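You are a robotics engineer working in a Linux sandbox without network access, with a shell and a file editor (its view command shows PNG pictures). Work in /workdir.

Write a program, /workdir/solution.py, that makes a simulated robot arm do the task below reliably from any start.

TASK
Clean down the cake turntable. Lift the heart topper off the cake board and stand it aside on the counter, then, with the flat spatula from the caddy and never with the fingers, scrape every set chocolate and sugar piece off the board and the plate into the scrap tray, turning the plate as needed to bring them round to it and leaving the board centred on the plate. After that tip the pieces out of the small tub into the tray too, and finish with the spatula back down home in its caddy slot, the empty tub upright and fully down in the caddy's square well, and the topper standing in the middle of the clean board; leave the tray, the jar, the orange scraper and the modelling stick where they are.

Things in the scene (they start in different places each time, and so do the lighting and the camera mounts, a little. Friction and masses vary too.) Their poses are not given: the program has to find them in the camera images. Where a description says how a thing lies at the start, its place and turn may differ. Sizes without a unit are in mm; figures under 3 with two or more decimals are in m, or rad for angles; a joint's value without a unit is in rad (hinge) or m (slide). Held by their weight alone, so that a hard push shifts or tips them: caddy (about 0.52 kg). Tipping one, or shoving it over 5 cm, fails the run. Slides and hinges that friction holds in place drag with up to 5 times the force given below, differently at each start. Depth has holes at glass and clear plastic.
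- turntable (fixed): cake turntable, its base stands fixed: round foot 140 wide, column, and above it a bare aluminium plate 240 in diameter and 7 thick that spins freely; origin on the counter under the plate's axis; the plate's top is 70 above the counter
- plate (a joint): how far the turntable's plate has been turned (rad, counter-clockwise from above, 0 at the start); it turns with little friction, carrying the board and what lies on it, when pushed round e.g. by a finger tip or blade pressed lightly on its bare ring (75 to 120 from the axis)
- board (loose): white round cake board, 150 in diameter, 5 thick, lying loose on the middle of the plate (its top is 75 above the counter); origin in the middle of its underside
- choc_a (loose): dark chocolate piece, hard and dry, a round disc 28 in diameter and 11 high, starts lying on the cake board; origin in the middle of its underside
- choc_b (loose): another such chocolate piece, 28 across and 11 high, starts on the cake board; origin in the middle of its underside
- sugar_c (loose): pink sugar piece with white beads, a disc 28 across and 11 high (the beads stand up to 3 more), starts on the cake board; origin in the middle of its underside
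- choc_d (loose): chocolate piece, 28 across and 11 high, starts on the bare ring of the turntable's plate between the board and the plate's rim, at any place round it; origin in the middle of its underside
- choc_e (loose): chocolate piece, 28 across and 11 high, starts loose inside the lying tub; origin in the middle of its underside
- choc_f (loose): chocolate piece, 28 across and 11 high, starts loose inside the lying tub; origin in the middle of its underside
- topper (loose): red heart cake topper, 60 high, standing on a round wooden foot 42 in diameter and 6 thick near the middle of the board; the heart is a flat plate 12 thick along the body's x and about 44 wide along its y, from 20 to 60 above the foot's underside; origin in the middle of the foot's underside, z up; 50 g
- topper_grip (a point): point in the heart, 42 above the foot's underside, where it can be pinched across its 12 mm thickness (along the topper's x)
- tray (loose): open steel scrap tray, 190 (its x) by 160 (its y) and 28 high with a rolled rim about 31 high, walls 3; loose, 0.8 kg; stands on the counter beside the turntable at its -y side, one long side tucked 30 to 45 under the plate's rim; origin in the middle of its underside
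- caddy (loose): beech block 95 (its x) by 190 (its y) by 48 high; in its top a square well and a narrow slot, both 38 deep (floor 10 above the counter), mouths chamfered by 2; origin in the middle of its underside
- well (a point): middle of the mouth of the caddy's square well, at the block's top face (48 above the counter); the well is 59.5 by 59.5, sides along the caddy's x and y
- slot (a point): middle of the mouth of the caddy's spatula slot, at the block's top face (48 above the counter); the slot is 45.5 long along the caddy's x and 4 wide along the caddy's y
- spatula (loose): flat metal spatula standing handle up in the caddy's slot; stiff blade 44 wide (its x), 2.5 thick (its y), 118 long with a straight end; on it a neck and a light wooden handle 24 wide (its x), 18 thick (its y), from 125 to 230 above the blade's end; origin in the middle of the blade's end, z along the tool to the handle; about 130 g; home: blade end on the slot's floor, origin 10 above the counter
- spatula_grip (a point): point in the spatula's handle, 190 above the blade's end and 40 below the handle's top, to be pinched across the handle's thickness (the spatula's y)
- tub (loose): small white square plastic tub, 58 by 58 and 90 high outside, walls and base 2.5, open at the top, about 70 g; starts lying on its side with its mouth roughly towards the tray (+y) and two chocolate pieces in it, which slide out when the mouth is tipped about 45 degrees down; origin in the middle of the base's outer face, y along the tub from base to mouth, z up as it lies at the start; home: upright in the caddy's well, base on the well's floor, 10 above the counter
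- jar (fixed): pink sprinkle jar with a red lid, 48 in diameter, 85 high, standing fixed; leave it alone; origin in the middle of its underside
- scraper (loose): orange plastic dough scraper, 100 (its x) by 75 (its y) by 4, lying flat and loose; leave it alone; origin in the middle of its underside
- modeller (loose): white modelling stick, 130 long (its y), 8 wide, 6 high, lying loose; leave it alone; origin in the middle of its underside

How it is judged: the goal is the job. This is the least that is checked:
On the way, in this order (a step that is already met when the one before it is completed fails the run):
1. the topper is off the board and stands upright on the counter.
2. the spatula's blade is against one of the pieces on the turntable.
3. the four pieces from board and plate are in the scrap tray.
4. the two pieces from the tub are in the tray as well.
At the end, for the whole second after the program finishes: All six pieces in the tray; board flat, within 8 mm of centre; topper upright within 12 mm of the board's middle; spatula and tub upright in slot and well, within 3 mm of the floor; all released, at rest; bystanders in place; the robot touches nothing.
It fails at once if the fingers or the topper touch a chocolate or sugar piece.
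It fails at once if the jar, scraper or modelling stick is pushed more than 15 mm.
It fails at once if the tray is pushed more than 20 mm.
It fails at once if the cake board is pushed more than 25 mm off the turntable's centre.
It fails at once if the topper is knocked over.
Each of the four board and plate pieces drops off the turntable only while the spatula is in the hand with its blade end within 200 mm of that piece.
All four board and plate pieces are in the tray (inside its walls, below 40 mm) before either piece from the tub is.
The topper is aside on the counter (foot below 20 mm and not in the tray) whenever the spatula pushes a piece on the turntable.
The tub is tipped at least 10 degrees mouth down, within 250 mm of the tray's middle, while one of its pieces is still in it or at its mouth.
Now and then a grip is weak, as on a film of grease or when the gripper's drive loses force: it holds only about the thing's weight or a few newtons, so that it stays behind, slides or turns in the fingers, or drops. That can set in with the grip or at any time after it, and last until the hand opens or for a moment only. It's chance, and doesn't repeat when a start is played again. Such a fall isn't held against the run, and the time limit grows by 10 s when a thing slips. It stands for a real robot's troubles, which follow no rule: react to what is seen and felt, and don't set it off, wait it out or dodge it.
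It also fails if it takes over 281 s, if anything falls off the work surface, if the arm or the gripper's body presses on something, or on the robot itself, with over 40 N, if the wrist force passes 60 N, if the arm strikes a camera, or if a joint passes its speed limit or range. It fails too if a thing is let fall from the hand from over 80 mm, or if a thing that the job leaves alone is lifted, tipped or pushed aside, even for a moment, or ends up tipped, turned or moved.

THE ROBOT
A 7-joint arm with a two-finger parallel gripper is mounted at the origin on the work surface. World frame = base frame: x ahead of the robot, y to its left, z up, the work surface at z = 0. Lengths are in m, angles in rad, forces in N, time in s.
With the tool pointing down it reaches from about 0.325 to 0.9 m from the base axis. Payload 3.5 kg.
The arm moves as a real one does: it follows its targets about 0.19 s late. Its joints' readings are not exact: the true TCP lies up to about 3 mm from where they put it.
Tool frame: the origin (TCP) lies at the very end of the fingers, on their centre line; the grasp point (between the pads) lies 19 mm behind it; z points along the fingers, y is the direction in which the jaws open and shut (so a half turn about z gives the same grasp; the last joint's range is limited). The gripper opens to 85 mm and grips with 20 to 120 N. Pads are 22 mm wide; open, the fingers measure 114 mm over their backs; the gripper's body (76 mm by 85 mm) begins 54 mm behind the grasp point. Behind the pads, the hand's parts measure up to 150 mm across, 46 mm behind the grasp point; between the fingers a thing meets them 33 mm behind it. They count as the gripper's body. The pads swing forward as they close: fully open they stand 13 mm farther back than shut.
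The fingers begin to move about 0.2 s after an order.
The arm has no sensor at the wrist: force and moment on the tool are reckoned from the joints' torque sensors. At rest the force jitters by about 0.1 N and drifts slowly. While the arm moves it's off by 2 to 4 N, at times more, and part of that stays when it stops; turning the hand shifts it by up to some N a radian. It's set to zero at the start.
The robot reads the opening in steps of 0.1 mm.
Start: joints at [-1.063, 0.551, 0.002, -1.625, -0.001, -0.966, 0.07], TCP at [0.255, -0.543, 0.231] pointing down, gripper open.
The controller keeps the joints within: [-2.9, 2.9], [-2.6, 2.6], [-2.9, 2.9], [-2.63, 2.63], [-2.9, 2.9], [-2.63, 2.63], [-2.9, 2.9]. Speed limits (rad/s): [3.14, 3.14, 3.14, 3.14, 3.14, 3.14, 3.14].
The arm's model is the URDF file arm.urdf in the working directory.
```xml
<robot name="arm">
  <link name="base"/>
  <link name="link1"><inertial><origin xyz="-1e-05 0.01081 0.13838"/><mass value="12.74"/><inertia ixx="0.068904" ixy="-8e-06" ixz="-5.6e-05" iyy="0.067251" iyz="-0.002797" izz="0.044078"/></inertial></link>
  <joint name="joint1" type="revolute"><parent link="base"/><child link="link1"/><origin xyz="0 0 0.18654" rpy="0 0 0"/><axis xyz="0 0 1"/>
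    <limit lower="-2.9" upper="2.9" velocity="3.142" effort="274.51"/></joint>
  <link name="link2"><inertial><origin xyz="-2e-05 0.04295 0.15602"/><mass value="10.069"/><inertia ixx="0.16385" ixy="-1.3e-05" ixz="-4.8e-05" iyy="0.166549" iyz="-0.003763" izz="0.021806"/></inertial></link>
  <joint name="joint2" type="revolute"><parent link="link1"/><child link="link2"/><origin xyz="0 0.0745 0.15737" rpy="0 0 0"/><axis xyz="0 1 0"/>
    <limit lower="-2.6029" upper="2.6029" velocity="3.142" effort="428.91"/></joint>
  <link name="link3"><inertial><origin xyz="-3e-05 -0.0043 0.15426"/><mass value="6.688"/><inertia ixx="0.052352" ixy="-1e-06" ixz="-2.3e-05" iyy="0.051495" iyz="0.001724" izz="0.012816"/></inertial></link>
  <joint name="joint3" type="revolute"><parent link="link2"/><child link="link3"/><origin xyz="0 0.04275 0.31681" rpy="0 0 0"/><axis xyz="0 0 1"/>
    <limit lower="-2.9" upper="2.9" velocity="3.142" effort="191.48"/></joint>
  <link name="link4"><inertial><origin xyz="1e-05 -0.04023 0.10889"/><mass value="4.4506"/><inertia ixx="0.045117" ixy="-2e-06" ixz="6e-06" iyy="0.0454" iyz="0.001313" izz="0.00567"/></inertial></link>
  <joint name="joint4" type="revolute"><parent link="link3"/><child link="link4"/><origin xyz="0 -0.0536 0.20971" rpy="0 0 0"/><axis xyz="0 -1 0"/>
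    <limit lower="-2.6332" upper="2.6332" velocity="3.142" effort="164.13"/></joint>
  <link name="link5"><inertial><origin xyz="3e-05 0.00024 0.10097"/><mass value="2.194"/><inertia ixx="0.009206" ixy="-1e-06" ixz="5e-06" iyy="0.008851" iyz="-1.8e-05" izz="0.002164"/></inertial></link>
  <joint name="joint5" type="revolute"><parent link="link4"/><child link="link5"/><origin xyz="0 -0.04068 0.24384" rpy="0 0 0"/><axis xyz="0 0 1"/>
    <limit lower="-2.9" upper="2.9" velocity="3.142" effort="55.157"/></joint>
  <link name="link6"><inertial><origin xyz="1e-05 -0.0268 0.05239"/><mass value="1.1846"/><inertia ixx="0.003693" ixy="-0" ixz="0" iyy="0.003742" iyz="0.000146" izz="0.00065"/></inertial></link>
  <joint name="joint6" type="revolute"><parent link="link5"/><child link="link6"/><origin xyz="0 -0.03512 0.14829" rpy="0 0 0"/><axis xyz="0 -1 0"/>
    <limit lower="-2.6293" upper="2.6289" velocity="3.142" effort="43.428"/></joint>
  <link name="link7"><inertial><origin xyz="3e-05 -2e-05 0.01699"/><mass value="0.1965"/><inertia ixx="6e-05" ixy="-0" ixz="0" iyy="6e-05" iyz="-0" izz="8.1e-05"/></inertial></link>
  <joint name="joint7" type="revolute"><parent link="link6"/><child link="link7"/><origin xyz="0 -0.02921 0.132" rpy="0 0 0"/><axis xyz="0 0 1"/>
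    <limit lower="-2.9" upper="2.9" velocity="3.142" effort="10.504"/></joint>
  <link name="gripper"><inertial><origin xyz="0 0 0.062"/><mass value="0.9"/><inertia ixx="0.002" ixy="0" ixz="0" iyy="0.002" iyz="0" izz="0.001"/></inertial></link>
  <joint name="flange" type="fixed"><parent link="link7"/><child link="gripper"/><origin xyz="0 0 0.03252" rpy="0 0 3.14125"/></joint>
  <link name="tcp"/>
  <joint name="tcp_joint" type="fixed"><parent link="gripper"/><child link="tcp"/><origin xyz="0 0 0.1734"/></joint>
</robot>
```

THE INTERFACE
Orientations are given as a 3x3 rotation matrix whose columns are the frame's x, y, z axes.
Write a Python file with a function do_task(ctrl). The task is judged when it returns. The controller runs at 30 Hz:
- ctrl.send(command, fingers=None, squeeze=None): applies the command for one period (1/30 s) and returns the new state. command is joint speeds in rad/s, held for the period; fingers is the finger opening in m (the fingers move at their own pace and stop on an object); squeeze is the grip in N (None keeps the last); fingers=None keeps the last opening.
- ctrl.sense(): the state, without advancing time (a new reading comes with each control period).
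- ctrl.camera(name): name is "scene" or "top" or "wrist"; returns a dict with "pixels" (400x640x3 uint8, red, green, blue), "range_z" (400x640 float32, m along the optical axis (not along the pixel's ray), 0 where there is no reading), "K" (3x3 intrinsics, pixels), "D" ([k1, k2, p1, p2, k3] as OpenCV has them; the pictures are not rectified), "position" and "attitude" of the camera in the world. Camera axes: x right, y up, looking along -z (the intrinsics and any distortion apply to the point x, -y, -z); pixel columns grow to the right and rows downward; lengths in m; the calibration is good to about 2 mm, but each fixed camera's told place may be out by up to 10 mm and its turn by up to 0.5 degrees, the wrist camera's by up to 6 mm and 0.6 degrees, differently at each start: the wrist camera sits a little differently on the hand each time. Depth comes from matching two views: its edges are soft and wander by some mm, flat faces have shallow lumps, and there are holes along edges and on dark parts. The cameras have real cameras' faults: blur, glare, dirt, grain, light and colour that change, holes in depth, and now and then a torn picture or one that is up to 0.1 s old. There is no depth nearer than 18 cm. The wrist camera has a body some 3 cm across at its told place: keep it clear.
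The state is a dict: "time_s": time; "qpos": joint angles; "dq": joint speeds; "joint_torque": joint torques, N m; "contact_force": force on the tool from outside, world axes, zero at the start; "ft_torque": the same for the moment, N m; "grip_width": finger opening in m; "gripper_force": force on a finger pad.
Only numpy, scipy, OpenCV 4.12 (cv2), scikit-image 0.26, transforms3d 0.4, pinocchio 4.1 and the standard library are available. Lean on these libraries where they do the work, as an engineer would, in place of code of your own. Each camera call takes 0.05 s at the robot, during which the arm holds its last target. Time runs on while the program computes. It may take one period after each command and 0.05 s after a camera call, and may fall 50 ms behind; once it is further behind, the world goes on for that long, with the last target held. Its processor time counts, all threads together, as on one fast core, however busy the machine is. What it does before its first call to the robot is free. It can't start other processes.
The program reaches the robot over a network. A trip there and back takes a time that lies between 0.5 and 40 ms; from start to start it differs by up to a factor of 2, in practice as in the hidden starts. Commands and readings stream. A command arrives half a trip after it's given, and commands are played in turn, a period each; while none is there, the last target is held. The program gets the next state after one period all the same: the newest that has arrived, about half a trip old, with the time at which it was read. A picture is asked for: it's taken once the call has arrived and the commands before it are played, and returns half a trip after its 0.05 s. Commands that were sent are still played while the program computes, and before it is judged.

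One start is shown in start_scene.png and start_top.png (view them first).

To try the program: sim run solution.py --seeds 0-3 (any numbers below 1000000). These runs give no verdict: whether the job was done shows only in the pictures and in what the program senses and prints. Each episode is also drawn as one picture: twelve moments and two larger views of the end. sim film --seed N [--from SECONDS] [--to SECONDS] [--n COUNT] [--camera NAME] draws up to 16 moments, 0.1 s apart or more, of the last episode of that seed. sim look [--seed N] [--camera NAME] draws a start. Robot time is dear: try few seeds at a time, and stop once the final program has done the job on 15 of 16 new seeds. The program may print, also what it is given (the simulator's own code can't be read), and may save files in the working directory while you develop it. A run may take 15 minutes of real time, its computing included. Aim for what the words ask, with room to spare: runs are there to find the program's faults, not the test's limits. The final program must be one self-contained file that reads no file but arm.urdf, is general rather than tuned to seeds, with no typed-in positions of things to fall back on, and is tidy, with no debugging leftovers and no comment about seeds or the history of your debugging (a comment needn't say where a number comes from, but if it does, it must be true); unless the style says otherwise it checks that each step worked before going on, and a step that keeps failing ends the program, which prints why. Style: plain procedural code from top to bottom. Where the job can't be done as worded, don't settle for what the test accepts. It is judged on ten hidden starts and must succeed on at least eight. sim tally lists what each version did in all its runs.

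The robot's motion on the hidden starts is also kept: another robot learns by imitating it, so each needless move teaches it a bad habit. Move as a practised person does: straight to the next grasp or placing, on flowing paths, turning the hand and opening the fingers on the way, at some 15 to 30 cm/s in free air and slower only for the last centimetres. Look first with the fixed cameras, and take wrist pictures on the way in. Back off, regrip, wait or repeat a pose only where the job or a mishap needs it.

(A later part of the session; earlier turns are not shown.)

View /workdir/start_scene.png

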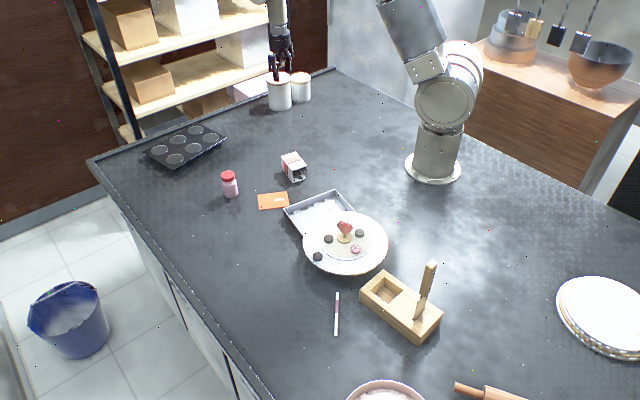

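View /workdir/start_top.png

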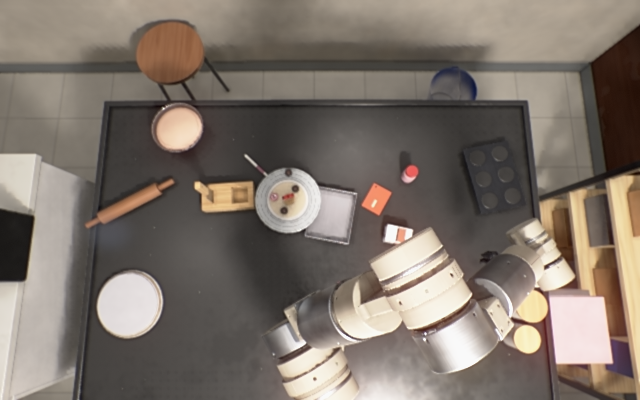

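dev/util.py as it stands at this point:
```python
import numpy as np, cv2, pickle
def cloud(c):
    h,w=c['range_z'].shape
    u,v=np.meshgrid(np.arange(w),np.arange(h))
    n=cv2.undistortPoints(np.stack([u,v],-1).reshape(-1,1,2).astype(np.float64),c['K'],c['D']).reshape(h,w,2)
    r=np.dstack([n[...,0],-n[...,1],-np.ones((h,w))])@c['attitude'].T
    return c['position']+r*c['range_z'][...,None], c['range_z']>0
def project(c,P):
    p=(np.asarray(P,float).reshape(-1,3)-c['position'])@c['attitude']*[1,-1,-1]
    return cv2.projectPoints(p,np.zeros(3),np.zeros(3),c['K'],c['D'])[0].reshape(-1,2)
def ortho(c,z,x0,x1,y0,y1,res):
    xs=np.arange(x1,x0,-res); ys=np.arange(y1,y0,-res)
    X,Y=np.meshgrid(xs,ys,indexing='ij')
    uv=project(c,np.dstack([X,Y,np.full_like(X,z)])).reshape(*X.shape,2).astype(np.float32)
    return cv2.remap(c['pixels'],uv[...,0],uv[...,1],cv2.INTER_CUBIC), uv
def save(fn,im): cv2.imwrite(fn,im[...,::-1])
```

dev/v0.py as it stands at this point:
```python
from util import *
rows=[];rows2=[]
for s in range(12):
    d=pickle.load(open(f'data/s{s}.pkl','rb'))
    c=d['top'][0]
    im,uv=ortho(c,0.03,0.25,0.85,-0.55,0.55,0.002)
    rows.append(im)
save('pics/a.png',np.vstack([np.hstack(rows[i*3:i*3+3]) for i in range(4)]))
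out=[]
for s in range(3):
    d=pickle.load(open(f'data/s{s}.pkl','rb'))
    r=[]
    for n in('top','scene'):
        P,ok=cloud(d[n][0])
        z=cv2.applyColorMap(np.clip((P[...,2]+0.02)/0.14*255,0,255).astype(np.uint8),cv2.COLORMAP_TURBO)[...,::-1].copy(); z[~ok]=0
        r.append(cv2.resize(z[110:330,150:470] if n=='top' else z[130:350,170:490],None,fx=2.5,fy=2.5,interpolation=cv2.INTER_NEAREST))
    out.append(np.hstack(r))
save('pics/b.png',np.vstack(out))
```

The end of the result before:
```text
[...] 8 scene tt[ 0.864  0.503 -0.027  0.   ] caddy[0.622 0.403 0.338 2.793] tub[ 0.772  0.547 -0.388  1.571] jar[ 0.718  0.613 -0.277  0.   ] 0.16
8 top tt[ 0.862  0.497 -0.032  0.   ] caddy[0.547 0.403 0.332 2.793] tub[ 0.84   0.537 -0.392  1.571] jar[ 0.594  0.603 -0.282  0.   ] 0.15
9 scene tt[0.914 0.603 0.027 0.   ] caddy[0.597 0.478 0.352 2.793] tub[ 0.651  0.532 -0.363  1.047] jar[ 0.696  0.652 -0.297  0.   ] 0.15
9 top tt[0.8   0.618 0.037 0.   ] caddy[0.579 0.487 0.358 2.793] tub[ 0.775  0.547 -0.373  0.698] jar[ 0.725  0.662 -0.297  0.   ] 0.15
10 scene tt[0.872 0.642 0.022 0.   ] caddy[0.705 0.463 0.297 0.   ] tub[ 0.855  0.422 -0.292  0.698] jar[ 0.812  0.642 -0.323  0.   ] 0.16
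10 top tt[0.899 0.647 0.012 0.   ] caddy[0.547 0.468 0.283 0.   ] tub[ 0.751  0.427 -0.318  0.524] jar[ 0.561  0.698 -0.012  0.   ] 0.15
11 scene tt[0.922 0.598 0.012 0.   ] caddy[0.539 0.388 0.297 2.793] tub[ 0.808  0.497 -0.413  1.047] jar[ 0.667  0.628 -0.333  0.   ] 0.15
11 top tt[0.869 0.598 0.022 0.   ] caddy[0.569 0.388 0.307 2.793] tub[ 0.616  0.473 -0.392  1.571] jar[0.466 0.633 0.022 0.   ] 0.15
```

```bash
cd /workdir; (cat dev/util.py; sed -e '/^from util/d' -e '/^if __name__/,$d' dev/coarse.py; cat <<'E'
import pinocchio as pin
M=pin.buildModelFromUrdf('arm.urdf'); DATA=M.createData(); F=M.getFrameId('tcp')
def fk(q):
    pin.framesForwardKinematics(M,DATA,q); return DATA.oMf[F].homogeneous.copy()
def ik(T,q,n=100):
    q=q.copy()
    for i in range(n):
        C=fk(q); e=np.r_[T[:3,3]-C[:3,3],pin.log3(T[:3,:3]@C[:3,:3].T)]
        J=pin.computeFrameJacobian(M,DATA,q,F,pin.LOCAL_WORLD_ALIGNED); J[:,2]=0
        d=J.T@np.linalg.solve(J@J.T+1e-5*np.eye(6),e); q+=d*min(1,0.2/max(abs(d).max(),1e-9))
    return q
def down(p,yaw):
    T=np.eye(4); c,s=np.cos(yaw),np.sin(yaw); T[:3,:3]=[[c,s,0],[s,-c,0],[0,0,-1]]; T[:3,3]=p; return T
def do_task(ctrl):
    log=[];shots=[]
    sc=ctrl.camera('scene'); shots.append(('scene',sc,ctrl.sense())); shots.append(('w0',ctrl.camera('wrist'),ctrl.sense()))
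    H,r=coarse(sc); print(r)
    q=ctrl.sense()['qpos'].copy()
    def go(T,fing=None,hold=20):
        nonlocal q
        q1=ik(T,q); n=int(30*max(0.8,abs(q1-q).max()/1.0)); s=np.linspace(0,1,n+1); s=s**3*(10-15*s+6*s*s); q0=q
        for k in range(n+hold):
            qn=q0+(q1-q0)*s[min(k+1,n)]; st=ctrl.send((qn-q)*30,fing); q=qn; log.append((q.copy(),st))
    def shot(n): shots.append((n,ctrl.camera('wrist'),ctrl.sense()))
    def view(n,xy,z,yaw,fing=None):
        go(down([xy[0]-0.01*np.cos(yaw),xy[1]-.01*np.sin(yaw),z],yaw),fing); shot(n)
    view('tub',r['tub'][1:3],0.18,-0.6)
    view('tray',r['tt'][1:3]+[0,-.13],0.25,0)
    view('tt0',r['tt'][1:3],0.21,0,0.04)
    view('tt1',r['tt'][1:3],0.21,-1.5,0.04)
    view('tt2',r['tt'][1:3],0.21,1.5,0.085)
    view('tt3',r['tt'][1:3],0.33,0,0.0)
    view('cad0',r['caddy'][1:3],0.30,r['caddy'][3]-np.pi*(r['caddy'][3]>1.5),0.05)
    shots.append(('top',ctrl.camera('top'),ctrl.sense()))
    fn='data/e_%d.pkl'%int(time.time()*1e6); pickle.dump((log,shots),open(fn,'wb')); print(fn)
E
) > dev/ex1.py
cat > dev/run.sh <<'E'
#!/bin/bash
# run.sh program seeds prefix : runs and renames the saved logs by seed
sim run $1 --seeds $2 > /tmp/o.txt; cat /tmp/o.txt
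awk -v p=$3 '/^seed/{s=$2; gsub(":","",s)} /^ *data\/e_/{print "mv "$1" data/"p s".pkl"}' /tmp/o.txt | sh
E
chmod +x dev/run.sh; time dev/run.sh dev/ex1.py 0-3 ex
cat > dev/v1.py <<'E'
from util import *
import sys
log,shots=pickle.load(open(sys.argv[1],'rb'))
ims=[c['pixels'] for n,c,s in shots if n not in('scene','w0','top')]
zs=[]
for n,c,s in shots:
    if n in('tub','tray','tt0','cad0','tt3'):
        P,ok=cloud(c); z=cv2.applyColorMap(np.clip((P[...,2]+0.01)/0.11*255,0,255).astype(np.uint8),cv2.COLORMAP_TURBO)[...,::-1].copy(); z[~ok]=0; zs.append(z)
ims+=zs
save('pics/a.png',np.vstack([np.hstack(ims[i*3:i*3+3]) for i in range(4)]))
E
python3 dev/v1.py data/ex0.pkl; cp pics/a.png pics/b.png; python3 dev/v1.py data/ex2.pkl
```

View /workdir/pics/b.png

View /workdir/pics/a.png

```text
seed 0: ran (15.9 s, 0.19 s of it while the program computed)
  peaks (forces smoothed over 0.04 s; joint_speed as a share of its limit): {'wrist_N': 3.3, 'joint_speed': 0.59}
  printed:
    {'tt': array([ 0.91894913,  0.5775    , -0.0075    ,  0.        ]), 'caddy': array([0.64782381, 0.5825    , 0.3275    , 2.96705973]), 'tub': array([ 0.82833755,  0.5775    , -0.3675    ,  0.        ]), 'jar': array([ 0.78668481,  0.6675    , -0.3625    ,  0.        ])}
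    data/e_1799219990843546.pkl
seed 1: ran (16.07 s, 0.19 s of it while the program computed)
  peaks (forces smoothed over 0.04 s; joint_speed as a share of its limit): {'wrist_N': 3.0, 'joint_speed': 0.6}
  printed:
    {'tt': array([ 0.92071968,  0.5975    , -0.0725    ,  0.        ]), 'caddy': array([0.58419222, 0.4825    , 0.2725    , 2.7925268 ]), 'tub': array([ 0.71291864,  0.5675    , -0.4375    ,  2.61799388]), 'jar': array([ 0.80117756,  0.7625    , -0.2425    ,  0.        ])}
    data/e_1799219990959945.pkl
seed 2: ran (15.93 s, 0.19 s of it while the program computed)
  peaks (forces smoothed over 0.04 s; joint_speed as a share of its limit): {'wrist_N': 2.69, 'joint_speed': 0.59}
  printed:
    {'tt': array([0.87311345, 0.5725    , 0.0125    , 0.        ]), 'caddy': array([0.69627696, 0.3675    , 0.2925    , 2.96705973]), 'tub': array([ 0.84780467,  0.4375    , -0.3075    ,  0.        ]), 'jar': array([ 0.76585144,  0.6475    , -0.3375    ,  0.        ])}
    data/e_1799219990785038.pkl
seed 3: ran (15.91 s, 0.2 s of it while the program computed)
  peaks (forces smoothed over 0.04 s; joint_speed as a share of its limit): {'wrist_N': 3.15, 'joint_speed': 0.59}
  printed:
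    {'tt': array([0.90888762, 0.5075    , 0.0475    , 0.        ]), 'caddy': array([0.56657392, 0.5125    , 0.3425    , 2.96705973]), 'tub': array([ 0.8419857 ,  0.4075    , -0.4575    ,  1.57079633]), 'jar': array([ 0.69565219,  0.6225    , -0.2975    ,  0.        ])}
    data/e_1799219990845554.pkl
seed 0 drawn, picture: /workdir/pics/film_18_0.png
seed 1 drawn, picture: /workdir/pics/film_18_1.png
seed 2 drawn, picture: /workdir/pics/film_18_2.png
seed 3 drawn, picture: /workdir/pics/film_18_3.png
4 run

real	0m18.254s
user	0m0.040s
sys	0m0.006s
```

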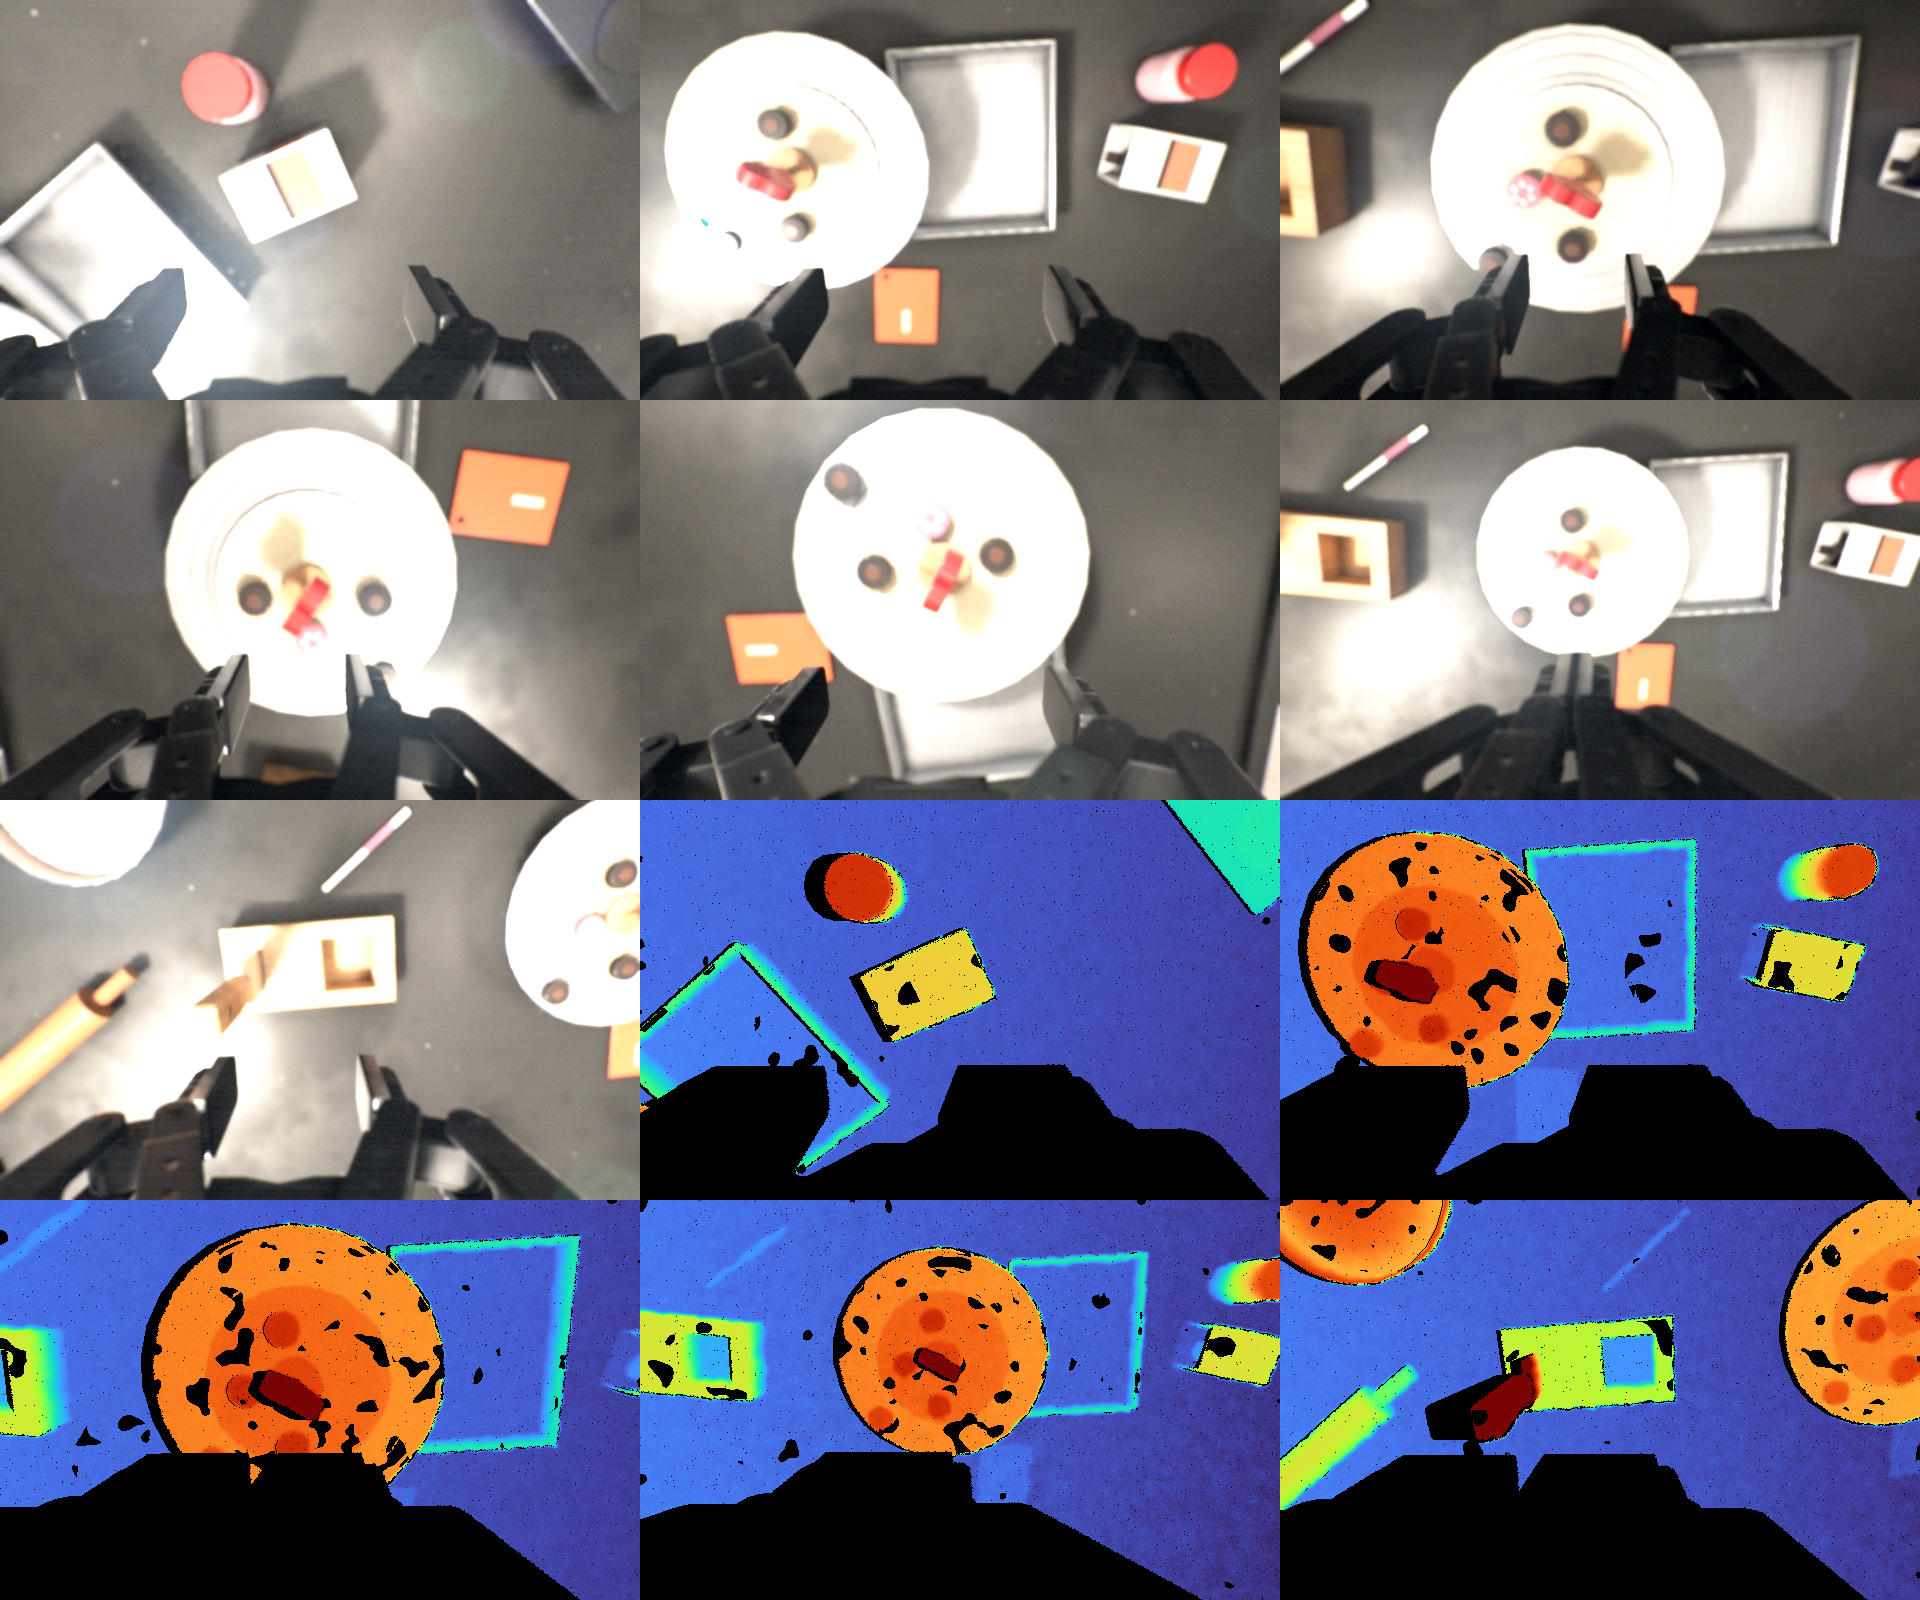

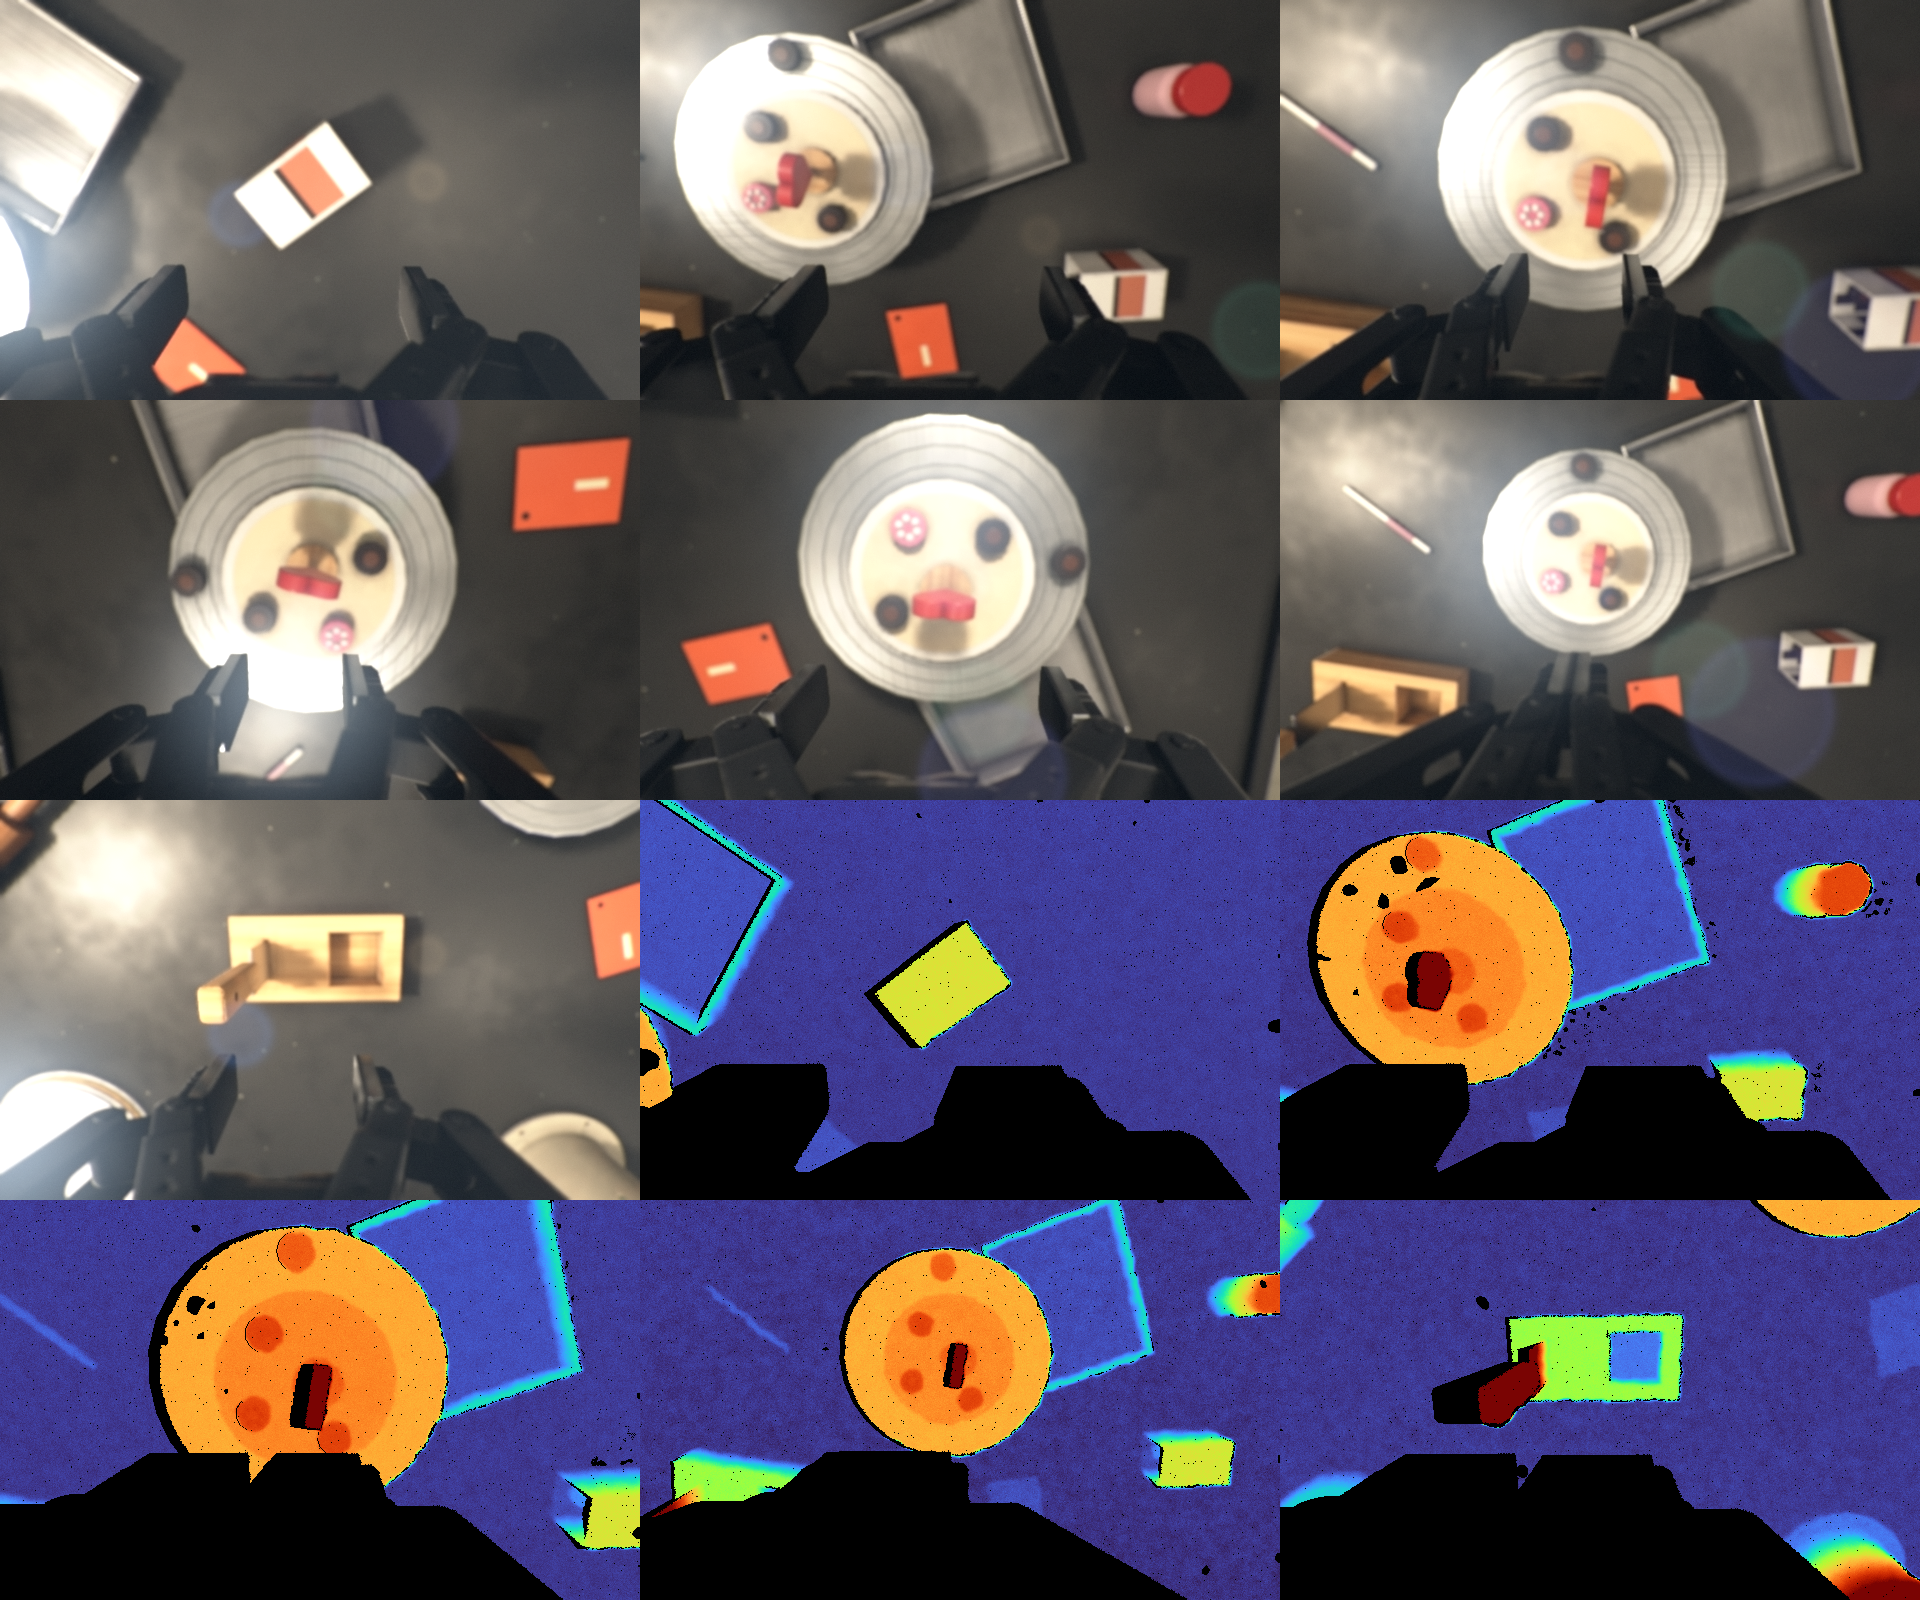

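```bash
cd /workdir; cat >> dev/util.py <<'E'
import pinocchio as pin
np.set_printoptions(precision=4,suppress=True,linewidth=200)
M=pin.buildModelFromUrdf('arm.urdf'); DATA=M.createData(); F=M.getFrameId('tcp')
def fk(q):
    pin.framesForwardKinematics(M,DATA,np.array(q)); return DATA.oMf[F].homogeneous.copy()
def plot(series,fn='pics/p.png',W=1600,h=220):
    out=[]
    for name,t,Y in series:
        Y=np.array(Y,float).reshape(len(t),-1); t=np.array(t); im=np.full((h,W,3),255,np.uint8); lo,hi=np.nanmin(Y),np.nanmax(Y)+1e-9
        X=(t-t[0])/(t[-1]-t[0])*(W-1)
        for s in np.arange(np.ceil(t[0]),t[-1],max(1,int((t[-1]-t[0])/25))):
            x=int((s-t[0])/(t[-1]-t[0])*(W-1)); cv2.line(im,(x,0),(x,h),(225,225,225)); cv2.putText(im,'%d'%s,(x,h-3),0,.4,(90,90,90))
        y0=int((hi)/(hi-lo)*(h-1)); cv2.line(im,(0,y0),(W,y0),(150,150,150))
        for k in range(Y.shape[1]):
            cv2.polylines(im,[np.c_[X,(hi-Y[:,k])/(hi-lo)*(h-1)].astype(np.int32)],False,[(255,0,0),(0,160,0),(0,0,255),(200,150,0),(200,0,200),(0,170,170),(0,0,0)][k%7])
        cv2.putText(im,f'{name} [{lo:.4g},{hi:.4g}]',(5,14),0,.5,(0,0,0)); im[-1]=0; out.append(im)
    save(fn,np.vstack(out))
E
cat > dev/v2.py <<'E'
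from util import *
log,shots=pickle.load(open('data/ex0.pkl','rb'))
t=np.array([s['time_s'] for q,s in log]); Q=np.array([q for q,s in log]); R=np.array([s['qpos'] for q,s in log])
from scipy.signal import lfilter
best=[]
for d in range(0,7):
  for a in np.arange(0,0.9,.05):
    Y=np.vstack([np.tile(Q[0],(d,1)),Q[:len(Q)-d]]); Y=lfilter([1-a],[1,-a],Y-Q[0],axis=0)+Q[0]; best.append((np.abs(Y-R).mean(),d,a))
print(sorted(best)[:3]); e,d,a=min(best)
Y=np.vstack([np.tile(Q[0],(d,1)),Q[:len(Q)-d]]); Y=lfilter([1-a],[1,-a],Y-Q[0],axis=0)+Q[0]
plot([('q',t,Q),('err',t,np.clip(R-Q,-.01,.01)),('tcp err mm',t,np.clip([(fk(r)-fk(q))[:3,3]*1e3 for q,r in zip(Q,R)],-5,5)),('F',t,[s['contact_force'] for q,s in log]),('M',t,[s['ft_torque'] for q,s in log]),('w',t,[s['grip_width'] for q,s in log])])
for n,c,s in shots:
    T=fk(s['qpos']); print(n,s['grip_width'],T[:3,:3].T@(c['position']-T[:3,3]), (T[:3,:3].T@c['attitude']).ravel())
rows=[]
for sd in range(4):
  log,shots=pickle.load(open(f'data/ex{sd}.pkl','rb')); r=[]
  for n,c,s in shots:
    if n in('w0','tt2'):
        im=((c['pixels']/255.)**0.6*255).astype(np.uint8)[240:340,130:470]; m=(c['range_z']==0)[240:340,130:470].astype(np.uint8)
        im=cv2.resize(im,None,fx=3,fy=3,interpolation=0); m=cv2.resize(m,None,fx=3,fy=3,interpolation=0); im[(m-cv2.erode(m,np.ones((3,3))))>0]=(255,0,0); r.append(im)
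  rows.append(np.hstack(r))
save('pics/a.png',np.vstack(rows))
E
python3 dev/v2.py
```

View /workdir/pics/p.png

View /workdir/pics/a.png

```text
[(np.float64(0.0032113325934673537), 3, np.float64(0.7000000000000001)), (np.float64(0.0036763466911178475), 4, np.float64(0.6000000000000001)), (np.float64(0.003936313594089445), 4, np.float64(0.55))]
scene 0.085347 [-0.7634 -1.2799 -0.7599] [-0.9076  0.2854 -0.3081  0.4199  0.6194 -0.6633  0.0015 -0.7314 -0.682 ]
w0 0.085347 [ 0.0672  0.012  -0.1424] [ 0.0001  0.9642  0.2651  1.     -0.0003  0.0007  0.0007  0.2651 -0.9642]
tub 0.085347 [ 0.0672  0.0121 -0.1422] [-0.      0.9642  0.2653  1.     -0.0002  0.0008  0.0008  0.2653 -0.9642]
tray 0.085347 [ 0.0672  0.012  -0.1422] [ 0.      0.9642  0.2653  1.     -0.0002  0.0007  0.0008  0.2653 -0.9642]
tt0 0.040003000000000004 [ 0.0672  0.0119 -0.1423] [ 0.0002  0.9642  0.2652  1.     -0.0004  0.0007  0.0008  0.2652 -0.9642]
tt1 0.040003000000000004 [ 0.0672  0.0118 -0.1423] [ 0.0003  0.9642  0.2653  1.     -0.0005  0.0007  0.0008  0.2653 -0.9642]
tt2 0.08502 [ 0.0672  0.0118 -0.1423] [ 0.0003  0.9642  0.2653  1.     -0.0005  0.0007  0.0008  0.2653 -0.9642]
tt3 0.0 [ 0.0672  0.0118 -0.1423] [ 0.0003  0.9642  0.2653  1.     -0.0005  0.0006  0.0008  0.2653 -0.9642]
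cad0 0.050031000000000006 [ 0.0673  0.012  -0.1424] [ 0.0001  0.9642  0.2652  1.     -0.0003  0.0008  0.0009  0.2652 -0.9642]
top 0.050031000000000006 [-0.2263  0.3918 -1.1669] [ 0.1653  0.9719 -0.1677  0.9862 -0.1642  0.0207 -0.0074 -0.1688 -0.9856]
```

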